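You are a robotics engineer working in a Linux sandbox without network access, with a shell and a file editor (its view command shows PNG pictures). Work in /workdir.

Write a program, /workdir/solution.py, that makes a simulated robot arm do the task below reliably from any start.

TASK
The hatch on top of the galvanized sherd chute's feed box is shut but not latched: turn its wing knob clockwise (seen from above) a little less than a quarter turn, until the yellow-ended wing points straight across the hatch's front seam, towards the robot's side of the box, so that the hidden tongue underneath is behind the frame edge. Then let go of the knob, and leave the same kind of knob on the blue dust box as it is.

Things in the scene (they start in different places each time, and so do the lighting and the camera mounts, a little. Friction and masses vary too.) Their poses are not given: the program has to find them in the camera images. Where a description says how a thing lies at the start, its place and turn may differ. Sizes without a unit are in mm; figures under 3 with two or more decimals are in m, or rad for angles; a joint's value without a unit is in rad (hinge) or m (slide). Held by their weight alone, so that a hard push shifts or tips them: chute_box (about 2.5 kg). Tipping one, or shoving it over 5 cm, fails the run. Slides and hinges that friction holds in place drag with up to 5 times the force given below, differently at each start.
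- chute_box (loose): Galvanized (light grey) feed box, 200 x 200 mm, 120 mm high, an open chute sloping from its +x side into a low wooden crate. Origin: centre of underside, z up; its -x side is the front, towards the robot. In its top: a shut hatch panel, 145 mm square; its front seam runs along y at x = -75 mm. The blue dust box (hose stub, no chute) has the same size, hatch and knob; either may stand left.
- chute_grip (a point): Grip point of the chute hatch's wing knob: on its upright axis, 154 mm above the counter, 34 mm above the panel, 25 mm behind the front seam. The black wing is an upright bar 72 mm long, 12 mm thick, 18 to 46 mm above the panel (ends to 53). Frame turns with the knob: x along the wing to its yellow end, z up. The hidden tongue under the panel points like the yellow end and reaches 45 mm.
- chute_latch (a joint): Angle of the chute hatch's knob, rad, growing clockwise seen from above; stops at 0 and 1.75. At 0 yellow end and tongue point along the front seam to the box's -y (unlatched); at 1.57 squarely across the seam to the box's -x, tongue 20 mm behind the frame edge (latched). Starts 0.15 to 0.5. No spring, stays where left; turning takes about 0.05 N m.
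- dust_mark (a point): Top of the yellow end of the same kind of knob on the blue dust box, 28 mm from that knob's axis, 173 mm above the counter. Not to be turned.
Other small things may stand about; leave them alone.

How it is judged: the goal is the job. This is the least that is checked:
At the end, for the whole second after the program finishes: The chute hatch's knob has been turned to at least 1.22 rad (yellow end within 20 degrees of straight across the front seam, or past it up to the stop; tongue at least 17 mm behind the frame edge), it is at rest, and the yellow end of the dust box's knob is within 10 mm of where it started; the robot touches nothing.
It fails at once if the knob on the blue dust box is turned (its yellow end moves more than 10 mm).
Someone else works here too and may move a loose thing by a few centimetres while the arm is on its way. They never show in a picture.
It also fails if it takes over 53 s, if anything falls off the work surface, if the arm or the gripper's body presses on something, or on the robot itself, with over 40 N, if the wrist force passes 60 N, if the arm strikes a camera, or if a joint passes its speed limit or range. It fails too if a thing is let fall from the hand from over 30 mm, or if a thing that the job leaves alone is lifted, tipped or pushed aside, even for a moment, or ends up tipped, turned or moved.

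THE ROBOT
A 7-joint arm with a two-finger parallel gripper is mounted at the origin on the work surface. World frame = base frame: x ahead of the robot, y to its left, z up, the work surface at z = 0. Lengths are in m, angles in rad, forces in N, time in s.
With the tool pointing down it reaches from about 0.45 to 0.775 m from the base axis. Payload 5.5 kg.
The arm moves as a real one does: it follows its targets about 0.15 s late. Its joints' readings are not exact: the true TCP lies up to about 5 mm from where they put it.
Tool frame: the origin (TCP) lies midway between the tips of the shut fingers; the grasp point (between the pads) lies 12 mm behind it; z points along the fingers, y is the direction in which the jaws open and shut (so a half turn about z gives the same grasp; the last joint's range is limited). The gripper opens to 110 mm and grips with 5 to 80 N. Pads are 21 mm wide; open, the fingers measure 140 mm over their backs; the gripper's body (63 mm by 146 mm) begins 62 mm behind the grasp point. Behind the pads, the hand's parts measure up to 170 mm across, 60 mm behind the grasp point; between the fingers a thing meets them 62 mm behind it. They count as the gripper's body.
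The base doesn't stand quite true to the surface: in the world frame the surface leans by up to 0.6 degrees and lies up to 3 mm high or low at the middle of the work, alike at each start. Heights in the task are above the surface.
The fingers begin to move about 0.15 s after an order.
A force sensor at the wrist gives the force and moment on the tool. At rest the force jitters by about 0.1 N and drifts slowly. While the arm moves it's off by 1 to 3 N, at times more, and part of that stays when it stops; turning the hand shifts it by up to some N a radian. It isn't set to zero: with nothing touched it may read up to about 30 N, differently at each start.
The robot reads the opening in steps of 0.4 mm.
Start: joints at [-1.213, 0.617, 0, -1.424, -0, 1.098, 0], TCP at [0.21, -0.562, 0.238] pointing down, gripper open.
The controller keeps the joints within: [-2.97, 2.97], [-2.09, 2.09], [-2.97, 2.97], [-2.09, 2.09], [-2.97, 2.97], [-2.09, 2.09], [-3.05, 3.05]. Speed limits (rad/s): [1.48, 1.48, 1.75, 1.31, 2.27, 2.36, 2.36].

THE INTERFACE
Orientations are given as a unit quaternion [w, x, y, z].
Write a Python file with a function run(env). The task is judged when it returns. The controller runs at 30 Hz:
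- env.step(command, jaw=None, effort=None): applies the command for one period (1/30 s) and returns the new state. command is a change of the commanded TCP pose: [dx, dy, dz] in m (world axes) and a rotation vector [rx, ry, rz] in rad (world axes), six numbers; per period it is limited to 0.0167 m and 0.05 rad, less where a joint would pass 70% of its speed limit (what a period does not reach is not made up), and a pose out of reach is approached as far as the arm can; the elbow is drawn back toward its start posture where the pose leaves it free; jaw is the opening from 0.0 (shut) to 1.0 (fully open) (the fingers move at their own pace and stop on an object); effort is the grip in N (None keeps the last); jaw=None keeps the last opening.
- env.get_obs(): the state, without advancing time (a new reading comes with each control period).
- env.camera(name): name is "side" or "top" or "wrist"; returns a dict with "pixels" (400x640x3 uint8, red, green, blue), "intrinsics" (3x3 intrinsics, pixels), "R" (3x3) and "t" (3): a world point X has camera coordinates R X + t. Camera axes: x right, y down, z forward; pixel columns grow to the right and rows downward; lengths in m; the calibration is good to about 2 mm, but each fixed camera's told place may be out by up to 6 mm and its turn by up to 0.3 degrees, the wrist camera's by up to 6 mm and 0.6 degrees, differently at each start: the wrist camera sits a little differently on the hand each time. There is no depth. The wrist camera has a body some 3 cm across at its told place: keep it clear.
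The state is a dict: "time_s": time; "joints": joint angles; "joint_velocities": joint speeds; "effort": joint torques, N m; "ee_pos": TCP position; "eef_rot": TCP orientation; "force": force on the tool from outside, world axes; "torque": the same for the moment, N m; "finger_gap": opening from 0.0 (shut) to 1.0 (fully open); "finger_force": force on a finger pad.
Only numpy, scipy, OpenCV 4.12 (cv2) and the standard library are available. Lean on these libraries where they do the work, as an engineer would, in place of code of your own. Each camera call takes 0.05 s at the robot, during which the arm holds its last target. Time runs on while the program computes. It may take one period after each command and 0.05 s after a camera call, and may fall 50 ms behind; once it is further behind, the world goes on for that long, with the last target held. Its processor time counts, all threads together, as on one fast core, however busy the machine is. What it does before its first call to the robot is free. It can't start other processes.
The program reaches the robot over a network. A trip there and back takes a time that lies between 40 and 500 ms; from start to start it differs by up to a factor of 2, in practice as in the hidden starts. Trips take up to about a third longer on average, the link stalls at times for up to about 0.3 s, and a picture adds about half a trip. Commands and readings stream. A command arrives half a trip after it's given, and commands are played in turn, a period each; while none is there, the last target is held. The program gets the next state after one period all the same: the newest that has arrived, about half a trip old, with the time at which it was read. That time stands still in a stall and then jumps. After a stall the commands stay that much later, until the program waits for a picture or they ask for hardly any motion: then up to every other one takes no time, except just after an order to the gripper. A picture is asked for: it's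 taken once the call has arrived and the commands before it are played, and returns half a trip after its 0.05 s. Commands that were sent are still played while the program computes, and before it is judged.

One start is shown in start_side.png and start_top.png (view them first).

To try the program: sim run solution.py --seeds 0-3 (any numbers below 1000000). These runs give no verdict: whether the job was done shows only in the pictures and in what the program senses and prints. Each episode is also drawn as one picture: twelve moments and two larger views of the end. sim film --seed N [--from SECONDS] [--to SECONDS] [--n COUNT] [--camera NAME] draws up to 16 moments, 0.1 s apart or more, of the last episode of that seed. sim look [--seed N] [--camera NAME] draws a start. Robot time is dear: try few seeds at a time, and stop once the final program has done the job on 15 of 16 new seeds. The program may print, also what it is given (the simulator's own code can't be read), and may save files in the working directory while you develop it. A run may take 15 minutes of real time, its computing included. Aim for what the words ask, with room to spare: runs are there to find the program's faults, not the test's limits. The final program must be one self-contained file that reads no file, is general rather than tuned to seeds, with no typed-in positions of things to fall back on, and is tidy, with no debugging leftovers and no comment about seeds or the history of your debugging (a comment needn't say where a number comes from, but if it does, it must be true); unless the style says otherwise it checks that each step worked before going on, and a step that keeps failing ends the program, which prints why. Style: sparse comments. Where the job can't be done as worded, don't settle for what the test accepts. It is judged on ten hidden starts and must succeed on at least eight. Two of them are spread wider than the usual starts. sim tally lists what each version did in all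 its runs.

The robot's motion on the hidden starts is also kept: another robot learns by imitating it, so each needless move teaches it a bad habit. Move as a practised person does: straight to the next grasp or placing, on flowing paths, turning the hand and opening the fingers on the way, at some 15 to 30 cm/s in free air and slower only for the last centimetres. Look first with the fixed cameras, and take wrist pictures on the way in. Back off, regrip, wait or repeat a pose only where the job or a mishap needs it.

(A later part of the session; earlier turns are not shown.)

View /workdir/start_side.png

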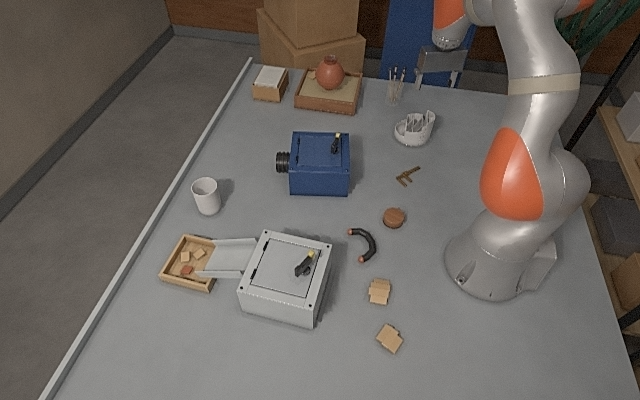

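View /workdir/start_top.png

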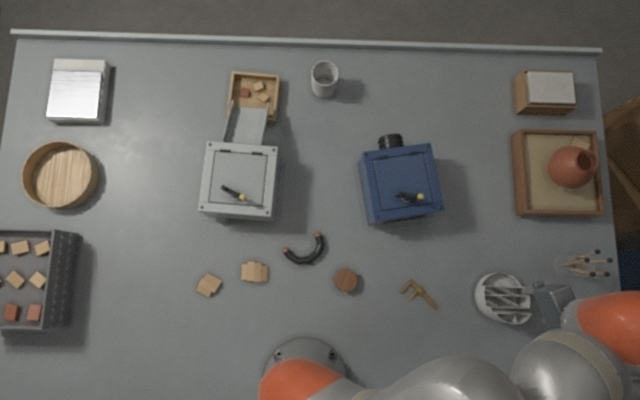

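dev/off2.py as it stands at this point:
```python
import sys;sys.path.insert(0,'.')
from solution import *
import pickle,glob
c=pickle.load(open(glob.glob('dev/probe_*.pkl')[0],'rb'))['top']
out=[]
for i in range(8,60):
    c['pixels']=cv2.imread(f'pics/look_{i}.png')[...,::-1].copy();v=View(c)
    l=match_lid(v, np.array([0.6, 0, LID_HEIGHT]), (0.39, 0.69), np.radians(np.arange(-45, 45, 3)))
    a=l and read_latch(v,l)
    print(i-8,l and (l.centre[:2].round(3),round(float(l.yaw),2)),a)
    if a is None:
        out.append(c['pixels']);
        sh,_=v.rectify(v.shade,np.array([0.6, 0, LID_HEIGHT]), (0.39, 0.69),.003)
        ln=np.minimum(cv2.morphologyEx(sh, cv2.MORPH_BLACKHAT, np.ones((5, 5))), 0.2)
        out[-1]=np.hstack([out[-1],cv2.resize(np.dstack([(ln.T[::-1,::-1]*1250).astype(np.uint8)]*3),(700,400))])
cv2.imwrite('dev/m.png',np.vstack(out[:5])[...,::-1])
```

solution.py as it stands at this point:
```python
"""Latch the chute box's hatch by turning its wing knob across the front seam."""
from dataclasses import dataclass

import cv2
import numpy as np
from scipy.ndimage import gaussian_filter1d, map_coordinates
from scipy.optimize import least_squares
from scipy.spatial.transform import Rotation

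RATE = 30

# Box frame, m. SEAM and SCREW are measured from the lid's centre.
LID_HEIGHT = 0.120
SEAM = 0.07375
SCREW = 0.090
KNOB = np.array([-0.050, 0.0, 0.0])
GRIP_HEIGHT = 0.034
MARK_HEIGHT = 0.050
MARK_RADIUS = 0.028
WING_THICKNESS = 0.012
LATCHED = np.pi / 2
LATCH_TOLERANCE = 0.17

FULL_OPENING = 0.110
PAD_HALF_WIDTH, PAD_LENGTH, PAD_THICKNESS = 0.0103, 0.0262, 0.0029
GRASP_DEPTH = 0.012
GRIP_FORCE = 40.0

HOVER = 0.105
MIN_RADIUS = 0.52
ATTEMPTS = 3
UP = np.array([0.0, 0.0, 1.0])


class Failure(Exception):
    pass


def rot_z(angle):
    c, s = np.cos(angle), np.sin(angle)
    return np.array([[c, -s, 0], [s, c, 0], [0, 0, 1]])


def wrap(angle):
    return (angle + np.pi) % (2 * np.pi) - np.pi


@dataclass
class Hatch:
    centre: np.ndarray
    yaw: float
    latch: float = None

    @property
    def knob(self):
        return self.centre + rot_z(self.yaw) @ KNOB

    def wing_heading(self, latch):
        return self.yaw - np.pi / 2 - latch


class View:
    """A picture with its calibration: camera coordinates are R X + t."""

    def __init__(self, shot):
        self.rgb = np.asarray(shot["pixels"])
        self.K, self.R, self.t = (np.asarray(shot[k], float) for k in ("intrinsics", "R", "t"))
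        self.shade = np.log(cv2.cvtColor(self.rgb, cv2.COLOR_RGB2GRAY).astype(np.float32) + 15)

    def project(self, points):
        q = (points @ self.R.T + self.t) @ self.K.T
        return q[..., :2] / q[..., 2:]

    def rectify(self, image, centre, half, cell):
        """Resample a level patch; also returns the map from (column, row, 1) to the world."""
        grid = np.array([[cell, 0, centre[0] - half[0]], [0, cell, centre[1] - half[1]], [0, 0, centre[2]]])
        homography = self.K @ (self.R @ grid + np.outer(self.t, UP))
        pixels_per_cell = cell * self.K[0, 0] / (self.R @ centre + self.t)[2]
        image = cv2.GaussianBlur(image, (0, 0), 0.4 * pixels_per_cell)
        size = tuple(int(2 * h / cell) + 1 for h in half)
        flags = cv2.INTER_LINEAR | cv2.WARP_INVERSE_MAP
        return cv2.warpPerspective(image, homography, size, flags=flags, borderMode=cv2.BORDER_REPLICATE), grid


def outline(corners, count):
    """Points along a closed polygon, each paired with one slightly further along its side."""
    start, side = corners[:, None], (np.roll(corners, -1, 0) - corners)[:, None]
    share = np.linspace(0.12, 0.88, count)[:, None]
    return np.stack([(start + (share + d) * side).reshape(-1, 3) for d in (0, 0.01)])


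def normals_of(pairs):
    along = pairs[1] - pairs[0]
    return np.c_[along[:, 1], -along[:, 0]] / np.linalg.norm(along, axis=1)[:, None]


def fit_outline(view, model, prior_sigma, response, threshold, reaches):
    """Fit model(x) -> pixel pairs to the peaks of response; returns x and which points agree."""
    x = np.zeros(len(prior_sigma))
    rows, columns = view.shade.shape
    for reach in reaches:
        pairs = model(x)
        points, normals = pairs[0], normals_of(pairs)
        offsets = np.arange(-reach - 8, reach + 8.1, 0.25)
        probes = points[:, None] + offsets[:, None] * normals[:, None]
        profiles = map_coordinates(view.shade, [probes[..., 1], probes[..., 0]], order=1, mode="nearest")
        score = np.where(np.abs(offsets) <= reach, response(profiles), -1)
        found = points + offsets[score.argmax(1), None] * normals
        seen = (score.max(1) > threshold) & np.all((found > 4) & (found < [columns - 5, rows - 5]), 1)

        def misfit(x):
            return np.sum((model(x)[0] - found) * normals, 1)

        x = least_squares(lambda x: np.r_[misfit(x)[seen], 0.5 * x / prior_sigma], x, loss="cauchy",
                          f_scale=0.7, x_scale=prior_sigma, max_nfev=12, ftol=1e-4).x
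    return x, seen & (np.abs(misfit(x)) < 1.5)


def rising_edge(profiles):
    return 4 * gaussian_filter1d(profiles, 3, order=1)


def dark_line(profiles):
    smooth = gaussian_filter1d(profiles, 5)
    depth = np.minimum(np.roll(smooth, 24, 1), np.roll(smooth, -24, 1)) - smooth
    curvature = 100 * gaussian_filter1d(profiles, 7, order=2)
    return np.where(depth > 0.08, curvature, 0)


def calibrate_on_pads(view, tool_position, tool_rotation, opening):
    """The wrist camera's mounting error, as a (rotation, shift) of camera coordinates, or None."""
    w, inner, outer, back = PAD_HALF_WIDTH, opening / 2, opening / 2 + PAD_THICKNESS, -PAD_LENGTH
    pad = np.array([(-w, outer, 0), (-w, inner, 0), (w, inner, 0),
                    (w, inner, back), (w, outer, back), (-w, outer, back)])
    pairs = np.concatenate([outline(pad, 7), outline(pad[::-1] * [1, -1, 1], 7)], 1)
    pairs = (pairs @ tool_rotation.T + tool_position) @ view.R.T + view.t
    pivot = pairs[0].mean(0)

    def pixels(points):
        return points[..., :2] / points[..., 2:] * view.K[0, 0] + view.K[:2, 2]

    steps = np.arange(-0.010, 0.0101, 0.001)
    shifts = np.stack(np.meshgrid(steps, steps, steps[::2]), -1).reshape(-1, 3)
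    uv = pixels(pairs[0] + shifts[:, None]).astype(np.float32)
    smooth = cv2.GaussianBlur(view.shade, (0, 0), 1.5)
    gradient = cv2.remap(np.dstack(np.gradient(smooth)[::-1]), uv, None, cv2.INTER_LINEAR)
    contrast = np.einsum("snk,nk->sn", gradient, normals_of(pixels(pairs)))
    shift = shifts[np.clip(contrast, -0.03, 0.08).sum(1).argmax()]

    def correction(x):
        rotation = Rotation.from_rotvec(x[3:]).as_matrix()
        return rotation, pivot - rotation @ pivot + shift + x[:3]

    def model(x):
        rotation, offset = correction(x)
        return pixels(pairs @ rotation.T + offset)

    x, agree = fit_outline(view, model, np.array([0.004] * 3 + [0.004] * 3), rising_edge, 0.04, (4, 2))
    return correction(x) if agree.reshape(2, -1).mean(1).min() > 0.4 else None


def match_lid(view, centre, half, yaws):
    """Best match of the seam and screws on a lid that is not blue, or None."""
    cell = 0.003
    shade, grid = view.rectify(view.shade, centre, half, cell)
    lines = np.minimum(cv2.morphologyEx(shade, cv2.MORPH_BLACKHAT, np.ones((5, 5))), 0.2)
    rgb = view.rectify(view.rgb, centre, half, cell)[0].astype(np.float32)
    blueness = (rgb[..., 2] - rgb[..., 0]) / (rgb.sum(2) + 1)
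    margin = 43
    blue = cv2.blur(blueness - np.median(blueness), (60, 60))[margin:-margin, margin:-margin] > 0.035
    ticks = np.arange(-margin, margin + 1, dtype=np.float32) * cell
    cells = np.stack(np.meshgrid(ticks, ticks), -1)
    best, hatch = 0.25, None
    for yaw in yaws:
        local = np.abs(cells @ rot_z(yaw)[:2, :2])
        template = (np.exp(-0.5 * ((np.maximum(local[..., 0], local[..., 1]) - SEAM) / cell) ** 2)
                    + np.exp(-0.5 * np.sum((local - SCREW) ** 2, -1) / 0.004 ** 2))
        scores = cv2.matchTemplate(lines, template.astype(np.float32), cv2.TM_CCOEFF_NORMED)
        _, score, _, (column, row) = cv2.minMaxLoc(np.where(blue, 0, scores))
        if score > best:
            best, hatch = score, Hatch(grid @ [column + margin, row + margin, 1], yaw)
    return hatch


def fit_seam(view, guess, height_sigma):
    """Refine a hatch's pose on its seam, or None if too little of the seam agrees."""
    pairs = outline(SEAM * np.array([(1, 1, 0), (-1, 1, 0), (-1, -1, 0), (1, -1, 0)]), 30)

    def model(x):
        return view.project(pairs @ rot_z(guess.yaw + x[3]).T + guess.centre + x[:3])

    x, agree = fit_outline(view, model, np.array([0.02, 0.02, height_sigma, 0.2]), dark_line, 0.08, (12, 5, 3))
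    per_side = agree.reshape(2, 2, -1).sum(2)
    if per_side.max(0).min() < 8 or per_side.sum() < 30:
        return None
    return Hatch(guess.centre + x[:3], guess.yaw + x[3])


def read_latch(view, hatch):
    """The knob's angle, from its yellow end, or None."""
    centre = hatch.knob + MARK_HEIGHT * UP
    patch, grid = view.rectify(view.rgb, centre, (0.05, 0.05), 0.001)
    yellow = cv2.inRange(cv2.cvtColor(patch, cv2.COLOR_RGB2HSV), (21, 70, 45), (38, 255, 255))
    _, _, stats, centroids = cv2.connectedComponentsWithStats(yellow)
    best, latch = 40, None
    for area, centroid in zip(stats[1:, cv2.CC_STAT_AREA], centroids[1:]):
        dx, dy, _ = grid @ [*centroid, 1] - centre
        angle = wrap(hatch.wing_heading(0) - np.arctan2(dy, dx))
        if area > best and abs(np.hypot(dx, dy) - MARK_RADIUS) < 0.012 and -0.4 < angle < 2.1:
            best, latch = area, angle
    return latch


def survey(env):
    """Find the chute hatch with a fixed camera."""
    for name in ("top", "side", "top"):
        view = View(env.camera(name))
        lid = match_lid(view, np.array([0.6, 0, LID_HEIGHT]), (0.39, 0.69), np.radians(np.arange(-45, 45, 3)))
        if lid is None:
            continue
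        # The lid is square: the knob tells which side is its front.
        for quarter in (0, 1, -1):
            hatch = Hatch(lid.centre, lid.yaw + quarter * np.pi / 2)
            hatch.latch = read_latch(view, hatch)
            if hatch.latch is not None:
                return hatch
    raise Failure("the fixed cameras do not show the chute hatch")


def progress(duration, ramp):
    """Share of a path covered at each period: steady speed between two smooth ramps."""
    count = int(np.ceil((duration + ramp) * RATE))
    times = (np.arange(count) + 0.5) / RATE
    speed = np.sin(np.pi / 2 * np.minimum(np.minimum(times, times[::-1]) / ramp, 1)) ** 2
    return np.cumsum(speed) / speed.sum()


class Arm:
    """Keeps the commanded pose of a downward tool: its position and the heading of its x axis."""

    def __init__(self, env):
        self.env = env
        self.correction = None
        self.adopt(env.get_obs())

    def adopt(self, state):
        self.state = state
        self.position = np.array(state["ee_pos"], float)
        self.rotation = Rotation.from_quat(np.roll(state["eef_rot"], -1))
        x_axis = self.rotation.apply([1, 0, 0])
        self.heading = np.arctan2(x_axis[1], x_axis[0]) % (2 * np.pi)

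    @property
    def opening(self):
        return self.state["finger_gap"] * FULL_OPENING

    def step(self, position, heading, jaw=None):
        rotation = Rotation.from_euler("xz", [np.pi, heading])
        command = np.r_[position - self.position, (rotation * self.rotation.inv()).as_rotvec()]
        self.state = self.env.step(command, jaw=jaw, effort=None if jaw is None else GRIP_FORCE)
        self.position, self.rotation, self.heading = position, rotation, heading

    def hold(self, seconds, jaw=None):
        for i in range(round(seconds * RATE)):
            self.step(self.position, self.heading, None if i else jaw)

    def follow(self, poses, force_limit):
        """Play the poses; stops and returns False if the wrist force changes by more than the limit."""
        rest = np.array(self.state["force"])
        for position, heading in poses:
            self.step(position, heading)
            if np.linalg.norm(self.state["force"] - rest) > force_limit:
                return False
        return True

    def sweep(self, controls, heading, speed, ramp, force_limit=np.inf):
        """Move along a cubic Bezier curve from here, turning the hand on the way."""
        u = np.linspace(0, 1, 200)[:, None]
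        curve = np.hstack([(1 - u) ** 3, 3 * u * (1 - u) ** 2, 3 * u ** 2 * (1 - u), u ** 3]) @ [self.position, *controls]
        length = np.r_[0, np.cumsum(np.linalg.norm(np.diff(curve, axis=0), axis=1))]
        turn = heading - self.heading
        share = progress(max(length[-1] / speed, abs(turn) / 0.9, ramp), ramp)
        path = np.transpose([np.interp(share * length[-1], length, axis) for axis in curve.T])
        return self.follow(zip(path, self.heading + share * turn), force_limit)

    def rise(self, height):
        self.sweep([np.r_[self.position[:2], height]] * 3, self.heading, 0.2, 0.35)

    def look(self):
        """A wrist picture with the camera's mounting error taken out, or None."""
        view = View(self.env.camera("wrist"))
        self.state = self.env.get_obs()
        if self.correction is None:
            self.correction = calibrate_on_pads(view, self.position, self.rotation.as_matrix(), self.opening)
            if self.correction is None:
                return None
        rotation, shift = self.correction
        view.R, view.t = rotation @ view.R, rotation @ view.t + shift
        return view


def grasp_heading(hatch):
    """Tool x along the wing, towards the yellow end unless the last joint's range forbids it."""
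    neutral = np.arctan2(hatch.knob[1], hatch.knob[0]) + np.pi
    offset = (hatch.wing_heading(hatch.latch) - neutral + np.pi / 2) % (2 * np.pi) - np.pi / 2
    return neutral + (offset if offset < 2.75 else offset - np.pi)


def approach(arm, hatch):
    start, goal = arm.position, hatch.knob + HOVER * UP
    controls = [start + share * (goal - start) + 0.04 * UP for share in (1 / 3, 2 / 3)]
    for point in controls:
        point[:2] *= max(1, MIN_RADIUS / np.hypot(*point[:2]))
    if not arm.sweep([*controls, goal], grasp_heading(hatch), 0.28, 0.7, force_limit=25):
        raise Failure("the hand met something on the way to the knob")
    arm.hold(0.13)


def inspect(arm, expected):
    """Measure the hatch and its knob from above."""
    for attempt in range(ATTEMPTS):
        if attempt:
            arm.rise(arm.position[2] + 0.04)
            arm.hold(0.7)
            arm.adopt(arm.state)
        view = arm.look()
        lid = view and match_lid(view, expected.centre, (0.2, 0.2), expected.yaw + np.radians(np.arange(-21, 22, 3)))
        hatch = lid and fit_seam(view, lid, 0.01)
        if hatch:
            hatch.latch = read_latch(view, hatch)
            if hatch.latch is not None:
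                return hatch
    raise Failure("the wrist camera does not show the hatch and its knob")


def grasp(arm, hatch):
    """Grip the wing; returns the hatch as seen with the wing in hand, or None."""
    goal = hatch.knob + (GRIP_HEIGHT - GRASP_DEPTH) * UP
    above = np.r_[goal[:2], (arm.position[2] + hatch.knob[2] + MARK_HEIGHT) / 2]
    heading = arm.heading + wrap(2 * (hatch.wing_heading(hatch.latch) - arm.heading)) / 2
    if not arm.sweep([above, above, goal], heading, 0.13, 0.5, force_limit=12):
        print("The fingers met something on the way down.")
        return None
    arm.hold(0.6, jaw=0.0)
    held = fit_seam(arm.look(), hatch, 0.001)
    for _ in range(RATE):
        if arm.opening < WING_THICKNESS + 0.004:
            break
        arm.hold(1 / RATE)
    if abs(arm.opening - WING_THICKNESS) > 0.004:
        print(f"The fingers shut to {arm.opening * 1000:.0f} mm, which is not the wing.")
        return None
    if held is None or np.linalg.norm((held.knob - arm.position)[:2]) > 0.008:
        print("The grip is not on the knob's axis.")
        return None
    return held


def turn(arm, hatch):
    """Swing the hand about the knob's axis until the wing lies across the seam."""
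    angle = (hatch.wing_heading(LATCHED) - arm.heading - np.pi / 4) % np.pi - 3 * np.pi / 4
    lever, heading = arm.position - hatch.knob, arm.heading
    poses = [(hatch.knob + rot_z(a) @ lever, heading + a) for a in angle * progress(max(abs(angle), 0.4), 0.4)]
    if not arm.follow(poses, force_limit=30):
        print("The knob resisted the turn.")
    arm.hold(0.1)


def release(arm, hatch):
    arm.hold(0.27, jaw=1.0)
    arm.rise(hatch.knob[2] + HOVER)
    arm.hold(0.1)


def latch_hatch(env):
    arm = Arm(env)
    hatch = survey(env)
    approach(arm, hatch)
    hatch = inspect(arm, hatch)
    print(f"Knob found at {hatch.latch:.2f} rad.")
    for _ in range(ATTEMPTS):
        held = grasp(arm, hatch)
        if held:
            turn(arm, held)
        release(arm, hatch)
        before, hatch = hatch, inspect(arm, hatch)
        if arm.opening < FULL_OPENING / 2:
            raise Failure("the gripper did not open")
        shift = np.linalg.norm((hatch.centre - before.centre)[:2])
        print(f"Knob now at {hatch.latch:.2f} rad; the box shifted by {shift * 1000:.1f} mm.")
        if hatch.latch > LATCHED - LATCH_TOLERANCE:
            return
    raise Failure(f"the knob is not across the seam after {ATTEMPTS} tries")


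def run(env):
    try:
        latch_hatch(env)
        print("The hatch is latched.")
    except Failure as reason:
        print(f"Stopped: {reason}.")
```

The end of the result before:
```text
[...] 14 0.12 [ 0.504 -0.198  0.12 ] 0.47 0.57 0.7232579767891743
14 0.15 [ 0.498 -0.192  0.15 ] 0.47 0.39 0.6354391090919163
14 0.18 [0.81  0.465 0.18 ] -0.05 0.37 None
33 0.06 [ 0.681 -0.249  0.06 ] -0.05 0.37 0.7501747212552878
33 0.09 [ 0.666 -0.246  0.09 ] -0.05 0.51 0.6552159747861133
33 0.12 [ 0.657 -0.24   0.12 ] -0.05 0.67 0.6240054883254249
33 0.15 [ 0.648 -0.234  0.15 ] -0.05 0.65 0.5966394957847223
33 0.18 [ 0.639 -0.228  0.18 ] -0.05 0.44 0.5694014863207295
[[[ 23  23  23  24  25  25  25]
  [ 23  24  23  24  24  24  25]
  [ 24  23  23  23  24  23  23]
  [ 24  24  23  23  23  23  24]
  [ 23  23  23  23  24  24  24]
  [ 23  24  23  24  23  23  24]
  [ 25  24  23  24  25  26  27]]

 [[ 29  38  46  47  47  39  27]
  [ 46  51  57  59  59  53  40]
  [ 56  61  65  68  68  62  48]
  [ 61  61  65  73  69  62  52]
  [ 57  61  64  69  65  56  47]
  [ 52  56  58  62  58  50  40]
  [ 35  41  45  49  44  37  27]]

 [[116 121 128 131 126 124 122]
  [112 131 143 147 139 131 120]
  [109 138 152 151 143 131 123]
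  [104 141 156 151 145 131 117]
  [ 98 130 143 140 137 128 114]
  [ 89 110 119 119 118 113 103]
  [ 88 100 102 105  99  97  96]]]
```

```bash
cd /workdir; python3 - <<'E'
s=open('solution.py').read()
a=s.index("    best, hatch = 0.25, None");b=s.index("def fit_seam")
s=s[:a]+'''    matches = []
    for yaw in yaws:
        local = np.abs(cells @ rot_z(yaw)[:2, :2])
        template = (np.exp(-0.5 * ((np.maximum(local[..., 0], local[..., 1]) - SEAM) / cell) ** 2)
                    + np.exp(-0.5 * np.sum((local - SCREW) ** 2, -1) / 0.004 ** 2))
        scores = cv2.matchTemplate(lines, template.astype(np.float32), cv2.TM_CCOEFF_NORMED)
        _, score, _, (column, row) = cv2.minMaxLoc(np.where(blue, 0, scores))
        if score > 0.25:
            matches.append((score, Hatch(grid @ [column + margin, row + margin, 1], yaw)))
    return [lid for _, lid in sorted(matches, key=lambda match: -match[0])]


'''+s[b:]
s=s.replace('def match_lid(','def match_lids(').replace('Best match of the seam and screws on a lid that is not blue, or None.','Matches of the seam and screws on a lid that is not blue, best first.')
s=s.replace('''    yellow = cv2.inRange(cv2.cvtColor(patch, cv2.COLOR_RGB2HSV), (21, 70, 45), (38, 255, 255))
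''','''    balanced = (patch / (np.median(patch, (0, 1)) + 1)).astype(np.float32)
    yellow = cv2.inRange(cv2.cvtColor(balanced, cv2.COLOR_RGB2HSV), (41, 0.18, 0.35), (76, 1.0, 10.0))
''')
a=s.index("        lid = match_lid(view, np.array");b=s.index('    raise Failure("the fixed')
s=s[:a]+'''        for lid in match_lids(view, np.array([0.6, 0, LID_HEIGHT]), (0.39, 0.69), np.radians(np.arange(-45, 45, 3))):
            # The lid is square: the knob tells which side is its front.
            for quarter in (0, 1, -1):
                hatch = Hatch(lid.centre, lid.yaw + quarter * np.pi / 2)
                hatch.latch = read_latch(view, hatch)
                if hatch.latch is not None:
                    return hatch
'''+s[b:]
s=s.replace('''        lid = view and match_lid(view, expected.centre, (0.2, 0.2), expected.yaw + np.radians(np.arange(-21, 22, 3)))
        hatch = lid and fit_seam(view, lid, 0.01)
''','''        lids = view and match_lids(view, expected.centre, (0.2, 0.2), expected.yaw + np.radians(np.arange(-21, 22, 3)))
        hatch = lids and fit_seam(view, lids[0], 0.01)
''')
open('solution.py','w').write(s)
E
cat > dev/off2.py <<'E'
import sys;sys.path.insert(0,'.')
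from solution import *
import pickle,glob
c=pickle.load(open(glob.glob('dev/probe_*.pkl')[0],'rb'))['top']
class E:
    def camera(s,n):return c
out=[]
for i in range(8,60):
    c['pixels']=cv2.imread(f'pics/look_{i}.png')[...,::-1].copy();v=View(c)
    h=survey(E())
    rgb=v.rectify(v.rgb,np.array([0.6, 0, .12]), (0.39, 0.69),.003)[0].astype(np.float32)
    b=(rgb[...,2]-rgb[...,0])/(rgb.sum(2)+1);b=cv2.blur(b-np.median(b),(60,60))
    print(i-8,h.centre.round(2),round(h.yaw,2),round(h.latch,2),'blue max %.3f at lid %.3f'%(b.max(),b[int((h.centre[1]+.69)/.003),int((h.centre[0]-.21)/.003)]))
E
python3 dev/off2.py
cat > dev/hook.py <<'E'

_run=run
class _Env:
    def __init__(s,e):s.e=e;s.log=[];s.pics=[]
    def get_obs(s):return s.e.get_obs()
    def step(s,c,jaw=None,effort=None):
        o=s.e.step(c,jaw=jaw,effort=effort);s.log.append((np.array(c),jaw,o));return o
    def camera(s,n):
        c=s.e.camera(n);s.pics.append((n,c,s.e.get_obs(),len(s.log)));return c
def _trace(name):
    f=globals()[name]
    def g(*a):
        r=f(*a)
        if isinstance(r,Hatch):print(' ',name,r.knob.round(4),round(r.yaw,3),r.latch and round(r.latch,3),'t',round(_e.get_obs()['time_s'],2))
        return r
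    globals()[name]=g
for _n in ('survey','inspect','grasp'):_trace(_n)
def run(env):
    global _e
    import pickle,time
    _e=_Env(env)
    try:_run(_e)
    finally:
        tag=time.time_ns()//1000000%10**8;print('log',tag)
        pickle.dump((_e.log,_e.pics),open(f'/workdir/dev/r_{tag}.pkl','wb'))
E
cat solution.py dev/hook.py > dev/t.py; sim run dev/t.py --seeds 2-5
```

```text
0 [0.56 0.27 0.12] 0.16 0.4 blue max 0.145 at lid -0.004
1 [ 0.53 -0.22  0.12] -0.05 0.33 blue max 0.137 at lid -0.004
2 [0.54 0.21 0.12] 0.05 0.3 blue max 0.147 at lid -0.003
3 [ 0.47 -0.25  0.12] 0.26 0.32 blue max 0.137 at lid -0.003
4 [0.64 0.25 0.12] -0.52 0.19 blue max 0.132 at lid -0.004
5 [ 0.59 -0.26  0.12] -0.42 0.45 blue max 0.104 at lid -0.004
6 [0.49 0.29 0.12] 0.0 0.33 blue max 0.116 at lid -0.004
7 [ 0.47 -0.17  0.12] -0.05 0.3 blue max 0.132 at lid -0.004
8 [0.6  0.41 0.12] -0.16 0.32 blue max 0.138 at lid -0.005
9 [ 0.53 -0.27  0.12] -0.26 0.31 blue max 0.108 at lid -0.004
10 [0.54 0.18 0.12] -0.37 0.18 blue max 0.139 at lid -0.003
11 [0.44 0.32 0.12] -0.31 0.15 blue max 0.146 at lid -0.004
12 [ 0.45 -0.23  0.12] -0.31 0.45 blue max 0.121 at lid -0.004
13 [ 0.47 -0.35  0.12] 0.05 0.38 blue max 0.089 at lid -0.003
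14 [ 0.5  -0.2   0.12] 0.47 0.7 blue max 0.113 at lid -0.002
15 [0.55 0.23 0.12] -0.73 0.18 blue max 0.127 at lid -0.004
16 [ 0.59 -0.29  0.12] -0.47 0.29 blue max 0.114 at lid -0.003
17 [0.54 0.22 0.12] -0.05 0.32 blue max 0.123 at lid -0.004
18 [ 0.53 -0.3   0.12] -0.21 0.4 blue max 0.118 at lid -0.004
19 [ 0.51 -0.19  0.12] 0.1 0.31 blue max 0.102 at lid -0.004
20 [ 0.61 -0.37  0.12] 0.16 0.27 blue max 0.137 at lid -0.004
21 [0.49 0.19 0.12] -0.21 0.31 blue max 0.131 at lid -0.003
22 [ 0.54 -0.28  0.12] -0.31 0.39 blue max 0.146 at lid -0.005
23 [0.51 0.22 0.12] 0.0 0.45 blue max 0.146 at lid -0.004
24 [ 0.48 -0.28  0.12] -0.42 0.49 blue max 0.132 at lid -0.005
25 [0.54 0.08 0.12] 0.1 0.44 blue max 0.119 at lid -0.004
26 [0.49 0.23 0.12] 0.16 0.45 blue max 0.125 at lid -0.004
27 [ 0.59 -0.29  0.12] -0.16 0.3 blue max 0.136 at lid -0.004
28 [0.58 0.32 0.12] -0.05 0.35 blue max 0.127 at lid -0.004
29 [0.48 0.11 0.12] -0.05 0.27 blue max 0.138 at lid -0.004
30 [0.42 0.36 0.12] 0.0 0.23 blue max 0.142 at lid -0.003
31 [ 0.6  -0.25  0.12] 0.1 0.48 blue max 0.134 at lid -0.005
32 [ 0.58 -0.28  0.12] 0.05 0.4 blue max 0.119 at lid -0.005
33 [ 0.66 -0.24  0.12] -0.05 0.61 blue max 0.134 at lid -0.005
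34 [0.51 0.4  0.12] -0.21 0.2 blue max 0.114 at lid -0.004
35 [ 0.41 -0.36  0.12] -0.1 0.29 blue max 0.106 at lid -0.003
36 [0.63 0.23 0.12] -0.26 0.28 blue max 0.129 at lid -0.004
37 [ 0.54 -0.23  0.12] 0.26 0.29 blue max 0.142 at lid -0.006
38 [0.58 0.31 0.12] -0.05 0.44 blue max 0.132 at lid -0.004
39 [ 0.55 -0.14  0.12] -0.26 0.34 blue max 0.116 at lid -0.004
40 [ 0.52 -0.16  0.12] -0.52 0.27 blue max 0.128 at lid -0.005
41 [0.58 0.18 0.12] 0.42 0.57 blue max 0.120 at lid -0.003
42 [0.52 0.27 0.12] -0.1 0.45 blue max 0.120 at lid -0.003
43 [0.57 0.18 0.12] 0.05 0.34 blue max 0.139 at lid -0.004
44 [0.62 0.26 0.12] 0.31 0.42 blue max 0.150 at lid -0.005
45 [0.53 0.14 0.12] 0.05 0.39 blue max 0.133 at lid -0.005
46 [0.51 0.18 0.12] -0.21 0.37 blue max 0.131 at lid -0.004
47 [0.57 0.25 0.12] 0.1 0.35 blue max 0.127 at lid -0.004
48 [0.54 0.14 0.12] 0.05 0.56 blue max 0.137 at lid -0.004
49 [0.56 0.2  0.12] 0.21 0.21 blue max 0.130 at lid -0.002
50 [0.61 0.24 0.12] 0.16 0.37 blue max 0.138 at lid -0.005
51 [ 0.5  -0.35  0.12] -0.31 0.4 blue max 0.141 at lid -0.005
seed 2: ran (11.54 s, 0.16 s of it while the program computed)
  peaks (forces smoothed over 0.04 s; joint_speed as a share of its limit): {'wrist_N': 8.05, 'joint_speed': 0.36}
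  printed:
      survey [0.4843 0.2138 0.12  ] 0.105 0.414 t 0.31
      inspect [0.4794 0.2134 0.1217] 0.067 0.232 t 4.6
    Knob found at 0.23 rad.
      grasp [0.4794 0.2135 0.122 ] 0.067 None t 6.72
      inspect [0.4801 0.2133 0.1218] 0.068 1.583 t 10.13
    Knob now at 1.58 rad; the box shifted by 0.8 mm.
    The hatch is latched.
    log 14308425
seed 3: ran (11.81 s, 0.12 s of it while the program computed)
  peaks (forces smoothed over 0.04 s; joint_speed as a share of its limit): {'wrist_N': 8.68, 'joint_speed': 0.36}
  printed:
      survey [ 0.4137 -0.2439  0.12  ] 0.262 0.319 t 0.37
      inspect [ 0.413  -0.2444  0.1243] 0.282 0.296 t 4.74
    Knob found at 0.30 rad.
      grasp [ 0.413  -0.2438  0.1243] 0.279 None t 6.93
      inspect [ 0.4128 -0.2445  0.1239] 0.281 1.599 t 10.38
    Knob now at 1.60 rad; the box shifted by 0.2 mm.
    The hatch is latched.
    log 14308056
seed 4: ran (11.86 s, 0.14 s of it while the program computed)
  peaks (forces smoothed over 0.04 s; joint_speed as a share of its limit): {'wrist_N': 5.47, 'joint_speed': 0.42}
  printed:
      survey [0.5927 0.298  0.12  ] -0.524 0.221 t 0.31
      inspect [0.6005 0.2987 0.1219] -0.506 0.356 t 5.15
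    Knob found at 0.36 rad.
      grasp [0.6005 0.299  0.122 ] -0.508 None t 7.24
      inspect [0.6008 0.2988 0.1216] -0.506 1.558 t 10.47
    Knob now at 1.56 rad; the box shifted by 0.4 mm.
    The hatch is latched.
    log 14307932
seed 5: ran (10.86 s, 0.16 s of it while the program computed)
  peaks (forces smoothed over 0.04 s; joint_speed as a share of its limit): {'wrist_N': 6.42, 'joint_speed': 0.37}
  printed:
      survey [ 0.5333 -0.2467  0.12  ] -0.419 0.559 t 0.42
      inspect [ 0.5377 -0.2481  0.1254] -0.43 0.414 t 3.9
    Knob found at 0.41 rad.
      grasp [ 0.5378 -0.2485  0.1256] -0.429 None t 6.1
      inspect [ 0.5387 -0.2493  0.1257] -0.429 1.588 t 9.42
    Knob now at 1.59 rad; the box shifted by 1.6 mm.
    The hatch is latched.
    log 14306823
seed 2 drawn, picture: /workdir/pics/film_7_2.png
seed 3 drawn, picture: /workdir/pics/film_7_3.png
seed 4 drawn, picture: /workdir/pics/film_7_4.png
seed 5 drawn, picture: /workdir/pics/film_7_5.png
4 run
```

View /workdir/pics/film_7_5.png

```bash
cd /workdir; cat > dev/lg.py <<'E'
import pickle,sys,numpy as np,cv2
np.set_printoptions(precision=3,suppress=True,linewidth=200)
rows=[]
for k,t in enumerate(sys.argv[1:]):
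    log,pics=pickle.load(open(f'dev/r_{t}.pkl','rb'))
    w=[p[1]['pixels'] for p in pics if p[0]=='wrist'];rows.append(np.hstack((w+[w[0]*0]*3)[:3]))
    if k==0:
        print([p[3] for p in pics]);f0=log[0][2]['force']
        for i,(c,j,o) in enumerate(log):
            if i%5==0 or j is not None:print(i,round(o['time_s'],2),'v %.2f w %.2f'%(np.linalg.norm(c[:3])*30,c[5]*30),j,o['ee_pos'],(o['force']-f0).round(1),round(o['torque'][2],2),round(o['finger_gap']*110,1),round(o['finger_force']),o['joints'].round(2))
cv2.imwrite('dev/m.png',np.vstack(rows)[...,::-1])
E
python3 dev/lg.py 14306823 14307932 14308056 14308425
```

View /workdir/dev/m.png

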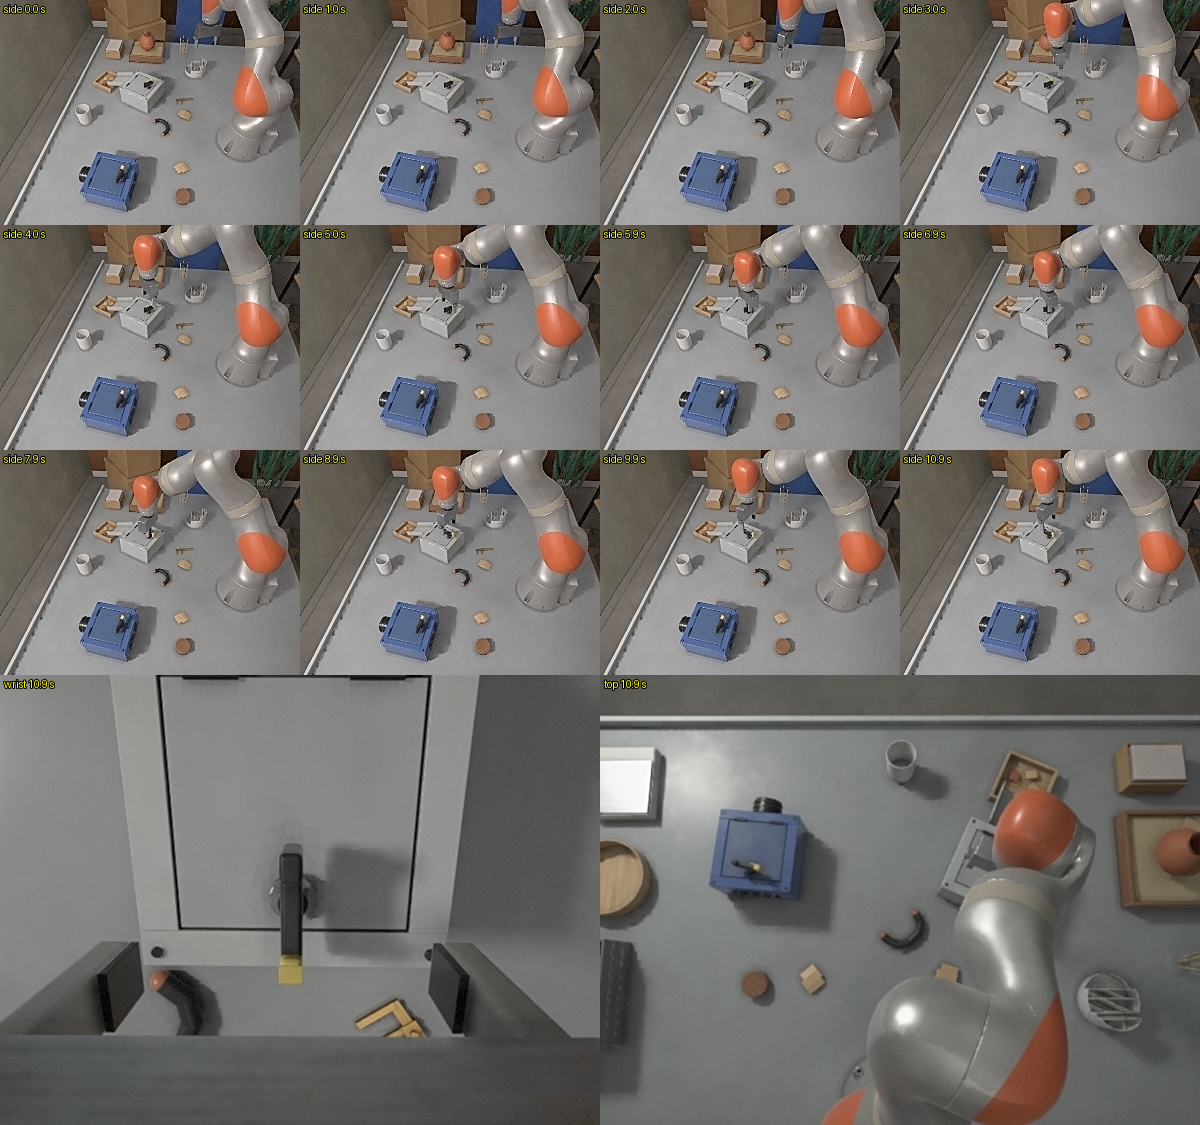

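```text
[0, 86, 137, 221]
0 0.45 v 0.00 w 0.00 None [ 0.21  -0.562  0.238] [0. 0. 0.] 0.32 110.2 0 [-1.21  0.62 -0.   -1.42 -0.    1.1   0.  ]
5 0.61 v 0.04 w 0.14 None [ 0.21  -0.562  0.238] [ 0.1 -0.  -0. ] 0.32 110.2 0 [-1.21  0.62  0.   -1.42 -0.    1.1   0.  ]
10 0.78 v 0.11 w 0.44 None [ 0.21  -0.562  0.238] [ 0.1  0.  -0.1] 0.32 110.2 0 [-1.21  0.62  0.   -1.42  0.    1.1  -0.  ]
15 0.94 v 0.19 w 0.75 None [ 0.211 -0.562  0.238] [-0.3 -0.4 -0.3] 0.32 110.2 0 [-1.21  0.62  0.   -1.42 -0.    1.1  -0.  ]
20 1.11 v 0.22 w 0.89 None [ 0.215 -0.557  0.239] [-1.4 -1.2  0.6] 0.31 110.2 0 [-1.21  0.61  0.01 -1.43 -0.    1.1  -0.01]
25 1.27 v 0.22 w 0.89 None [ 0.226 -0.546  0.243] [-1.7 -0.1 -0.4] 0.28 110.2 0 [-1.19  0.59  0.02 -1.45 -0.01  1.1  -0.05]
30 1.43 v 0.22 w 0.89 None [ 0.247 -0.527  0.248] [-0.3 -0.9 -0.1] 0.25 110.2 0 [-1.17  0.57  0.05 -1.48 -0.03  1.1  -0.1 ]
35 1.62 v 0.22 w 0.89 None [ 0.275 -0.499  0.254] [ 0.6  1.5 -0.8] 0.18 110.2 0 [-1.13  0.54  0.09 -1.51 -0.05  1.09 -0.18]
40 1.78 v 0.22 w 0.89 None [ 0.301 -0.474  0.258] [-0.7 -1.   0.1] 0.12 110.2 0 [-1.09  0.52  0.12 -1.54 -0.07  1.09 -0.25]
45 1.94 v 0.22 w 0.89 None [ 0.326 -0.45   0.26 ] [-0.2 -0.2  0.1] 0.05 110.2 0 [-1.06  0.5   0.15 -1.55 -0.08  1.09 -0.31]
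50 2.12 v 0.22 w 0.89 None [ 0.353 -0.423  0.261] [ 0.4 -0.6  0.2] -0.02 110.2 0 [-1.01  0.49  0.19 -1.57 -0.1   1.09 -0.38]
55 2.27 v 0.22 w 0.89 None [ 0.377 -0.4    0.261] [-0.8 -0.9 -0.1] -0.07 110.2 0 [-0.97  0.49  0.21 -1.57 -0.11  1.09 -0.44]
60 2.45 v 0.22 w 0.89 None [ 0.402 -0.375  0.259] [-0.6 -1.8  1. ] -0.13 110.2 0 [-0.92  0.5   0.24 -1.57 -0.13  1.09 -0.51]
65 2.62 v 0.20 w 0.79 None [ 0.428 -0.35   0.255] [0.1 0.  0.4] -0.22 110.2 0 [-0.87  0.51  0.26 -1.57 -0.14  1.08 -0.57]
70 2.78 v 0.13 w 0.51 None [ 0.455 -0.324  0.25 ] [ 0.8 -0.4  0.9] -0.26 110.2 0 [-0.82  0.53  0.29 -1.55 -0.16  1.08 -0.64]
75 2.92 v 0.05 w 0.19 None [ 0.476 -0.303  0.245] [ 0.7 -1.3 -0.2] -0.31 110.2 0 [-0.78  0.55  0.3  -1.54 -0.18  1.08 -0.7 ]
80 3.12 v 0.00 w 0.01 None [ 0.505 -0.275  0.236] [ 0.1 -1.1 -0. ] -0.37 110.2 0 [-0.72  0.59  0.32 -1.51 -0.2   1.07 -0.78]
85 3.28 v 0.00 w 0.00 None [ 0.522 -0.258  0.229] [ 0.3 -0.2  0.9] -0.4 110.2 0 [-0.68  0.61  0.32 -1.49 -0.21  1.07 -0.84]
90 4.07 v 0.03 w 0.05 None [ 0.533 -0.247  0.225] [-0.2 -1.1  0.2] -0.43 110.2 0 [-0.62  0.62  0.28 -1.48 -0.19  1.07 -0.89]
95 4.22 v 0.09 w 0.16 None [ 0.533 -0.247  0.225] [-0.2 -1.1  0.1] -0.43 110.2 0 [-0.62  0.62  0.28 -1.48 -0.19  1.07 -0.89]
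100 4.38 v 0.13 w 0.22 None [ 0.533 -0.247  0.225] [-0.  -1.2  0.5] -0.42 110.2 0 [-0.62  0.62  0.28 -1.48 -0.18  1.07 -0.9 ]
105 4.56 v 0.13 w 0.22 None [ 0.534 -0.247  0.221] [-0.3 -0.8  0.9] -0.42 110.2 0 [-0.61  0.63  0.26 -1.48 -0.18  1.06 -0.91]
110 4.73 v 0.08 w 0.13 None [ 0.536 -0.248  0.207] [0.  0.2 0.9] -0.42 110.2 0 [-0.6   0.65  0.25 -1.48 -0.17  1.03 -0.93]
115 4.9 v 0.02 w 0.03 None [ 0.537 -0.248  0.188] [-0.1  0.2 -0.4] -0.42 110.2 0 [-0.59  0.67  0.24 -1.49 -0.17  1.   -0.97]
119 5.03 v 0.00 w 0.00 0.0 [ 0.538 -0.248  0.171] [ 0.3 -0.  -0.6] -0.43 110.2 0 [-0.58  0.7   0.23 -1.5  -0.18  0.96 -0.99]
120 5.06 v 0.00 w 0.00 None [ 0.538 -0.248  0.168] [ 0.1 -0.1 -0.5] -0.43 110.2 0 [-0.58  0.7   0.23 -1.5  -0.18  0.96 -1.  ]
125 5.23 v 0.00 w 0.00 None [ 0.538 -0.248  0.153] [ 0.2 -0.9 -0.6] -0.44 110.2 0 [-0.58  0.72  0.21 -1.51 -0.17  0.93 -1.02]
130 5.4 v 0.00 w 0.00 None [ 0.538 -0.248  0.148] [ 0.2 -0.7 -0.7] -0.44 110.2 0 [-0.57  0.73  0.2  -1.51 -0.17  0.92 -1.04]
135 5.57 v 0.00 w 0.00 None [ 0.538 -0.248  0.148] [ 0.3 -1.3 -0.3] -0.45 84.1 0 [-0.56  0.73  0.19 -1.51 -0.16  0.92 -1.05]
140 6.23 v 0.00 w -0.19 None [ 0.538 -0.248  0.147] [-2.1  0.9  1.9] -0.41 12.0 40 [-0.54  0.72  0.16 -1.51 -0.13  0.92 -1.07]
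145 6.38 v 0.00 w -0.80 None [ 0.538 -0.248  0.148] [-1.9  1.1  2. ] -0.4 12.0 40 [-0.54  0.72  0.16 -1.51 -0.13  0.92 -1.07]
150 6.56 v 0.00 w -0.99 None [ 0.538 -0.248  0.147] [-2.1  0.4  2.2] -0.37 12.0 40 [-0.54  0.72  0.15 -1.51 -0.13  0.92 -1.07]
155 6.73 v 0.00 w -0.99 None [ 0.538 -0.248  0.147] [-2.4  0.3  3.4] -0.35 12.0 40 [-0.52  0.72  0.14 -1.51 -0.11  0.91 -1.03]
160 6.88 v 0.00 w -0.99 None [ 0.538 -0.248  0.147] [-1.6  0.6  2.9] -0.31 12.0 40 [-0.5   0.72  0.1  -1.51 -0.09  0.91 -0.94]
165 7.07 v 0.00 w -0.99 None [ 0.538 -0.248  0.148] [-2.4 -1.5  3.9] -0.27 12.0 40 [-0.47  0.72  0.06 -1.51 -0.05  0.91 -0.8 ]
170 7.23 v 0.00 w -0.99 None [ 0.538 -0.248  0.148] [-2.5 -2.3  4.3] -0.2 12.0 40 [-0.44  0.72  0.02 -1.51 -0.02  0.91 -0.66]
175 7.4 v 0.00 w -0.80 None [ 0.538 -0.248  0.148] [-2.9 -3.6  4.8] -0.14 12.0 40 [-0.42  0.72 -0.02 -1.51  0.02  0.91 -0.53]
180 7.56 v 0.00 w -0.19 None [ 0.538 -0.248  0.148] [-3.5 -2.1  5.3] -0.07 12.0 40 [-0.4   0.72 -0.05 -1.51  0.04  0.91 -0.39]
185 7.72 v 0.00 w 0.00 None [ 0.538 -0.248  0.148] [-3.2 -1.9  4.5] -0.01 12.0 40 [-0.37  0.72 -0.09 -1.51  0.07  0.91 -0.25]
187 7.8 v 0.00 w 0.00 1.0 [ 0.538 -0.248  0.148] [-3.6 -1.7  5.6] 0.02 12.0 40 [-0.36  0.72 -0.1  -1.51  0.08  0.91 -0.19]
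190 7.9 v 0.00 w 0.00 None [ 0.538 -0.248  0.148] [-3.3 -1.4  5. ] 0.04 12.0 40 [-0.36  0.72 -0.11 -1.51  0.09  0.91 -0.13]
195 8.07 v 0.00 w 0.00 None [ 0.538 -0.249  0.148] [-3.7 -1.8  4.8] 0.07 12.0 40 [-0.35  0.72 -0.12 -1.51  0.1   0.91 -0.08]
200 8.22 v 0.11 w 0.00 None [ 0.538 -0.249  0.148] [-3.3 -1.5  4.2] 0.07 12.0 40 [-0.36  0.72 -0.11 -1.51  0.09  0.91 -0.07]
205 8.4 v 0.20 w 0.00 None [ 0.538 -0.248  0.147] [ 0.  -0.2  0. ] -0.0 67.4 0 [-0.36  0.72 -0.11 -1.51  0.09  0.91 -0.07]
210 8.54 v 0.16 w 0.00 None [ 0.538 -0.248  0.148] [ 0.1  0.2 -1. ] -0.01 106.9 0 [-0.36  0.72 -0.1  -1.51  0.08  0.92 -0.06]
215 8.72 v 0.03 w 0.00 None [ 0.538 -0.248  0.163] [ 1.3 -0.3 -1.7] -0.0 109.8 0 [-0.37  0.7  -0.1  -1.5   0.08  0.94 -0.06]
220 8.9 v 0.00 w 0.00 None [ 0.538 -0.248  0.194] [ 0.5 -0.2  0.4] -0.0 110.2 0 [-0.37  0.66 -0.09 -1.48  0.07  1.   -0.05]
```

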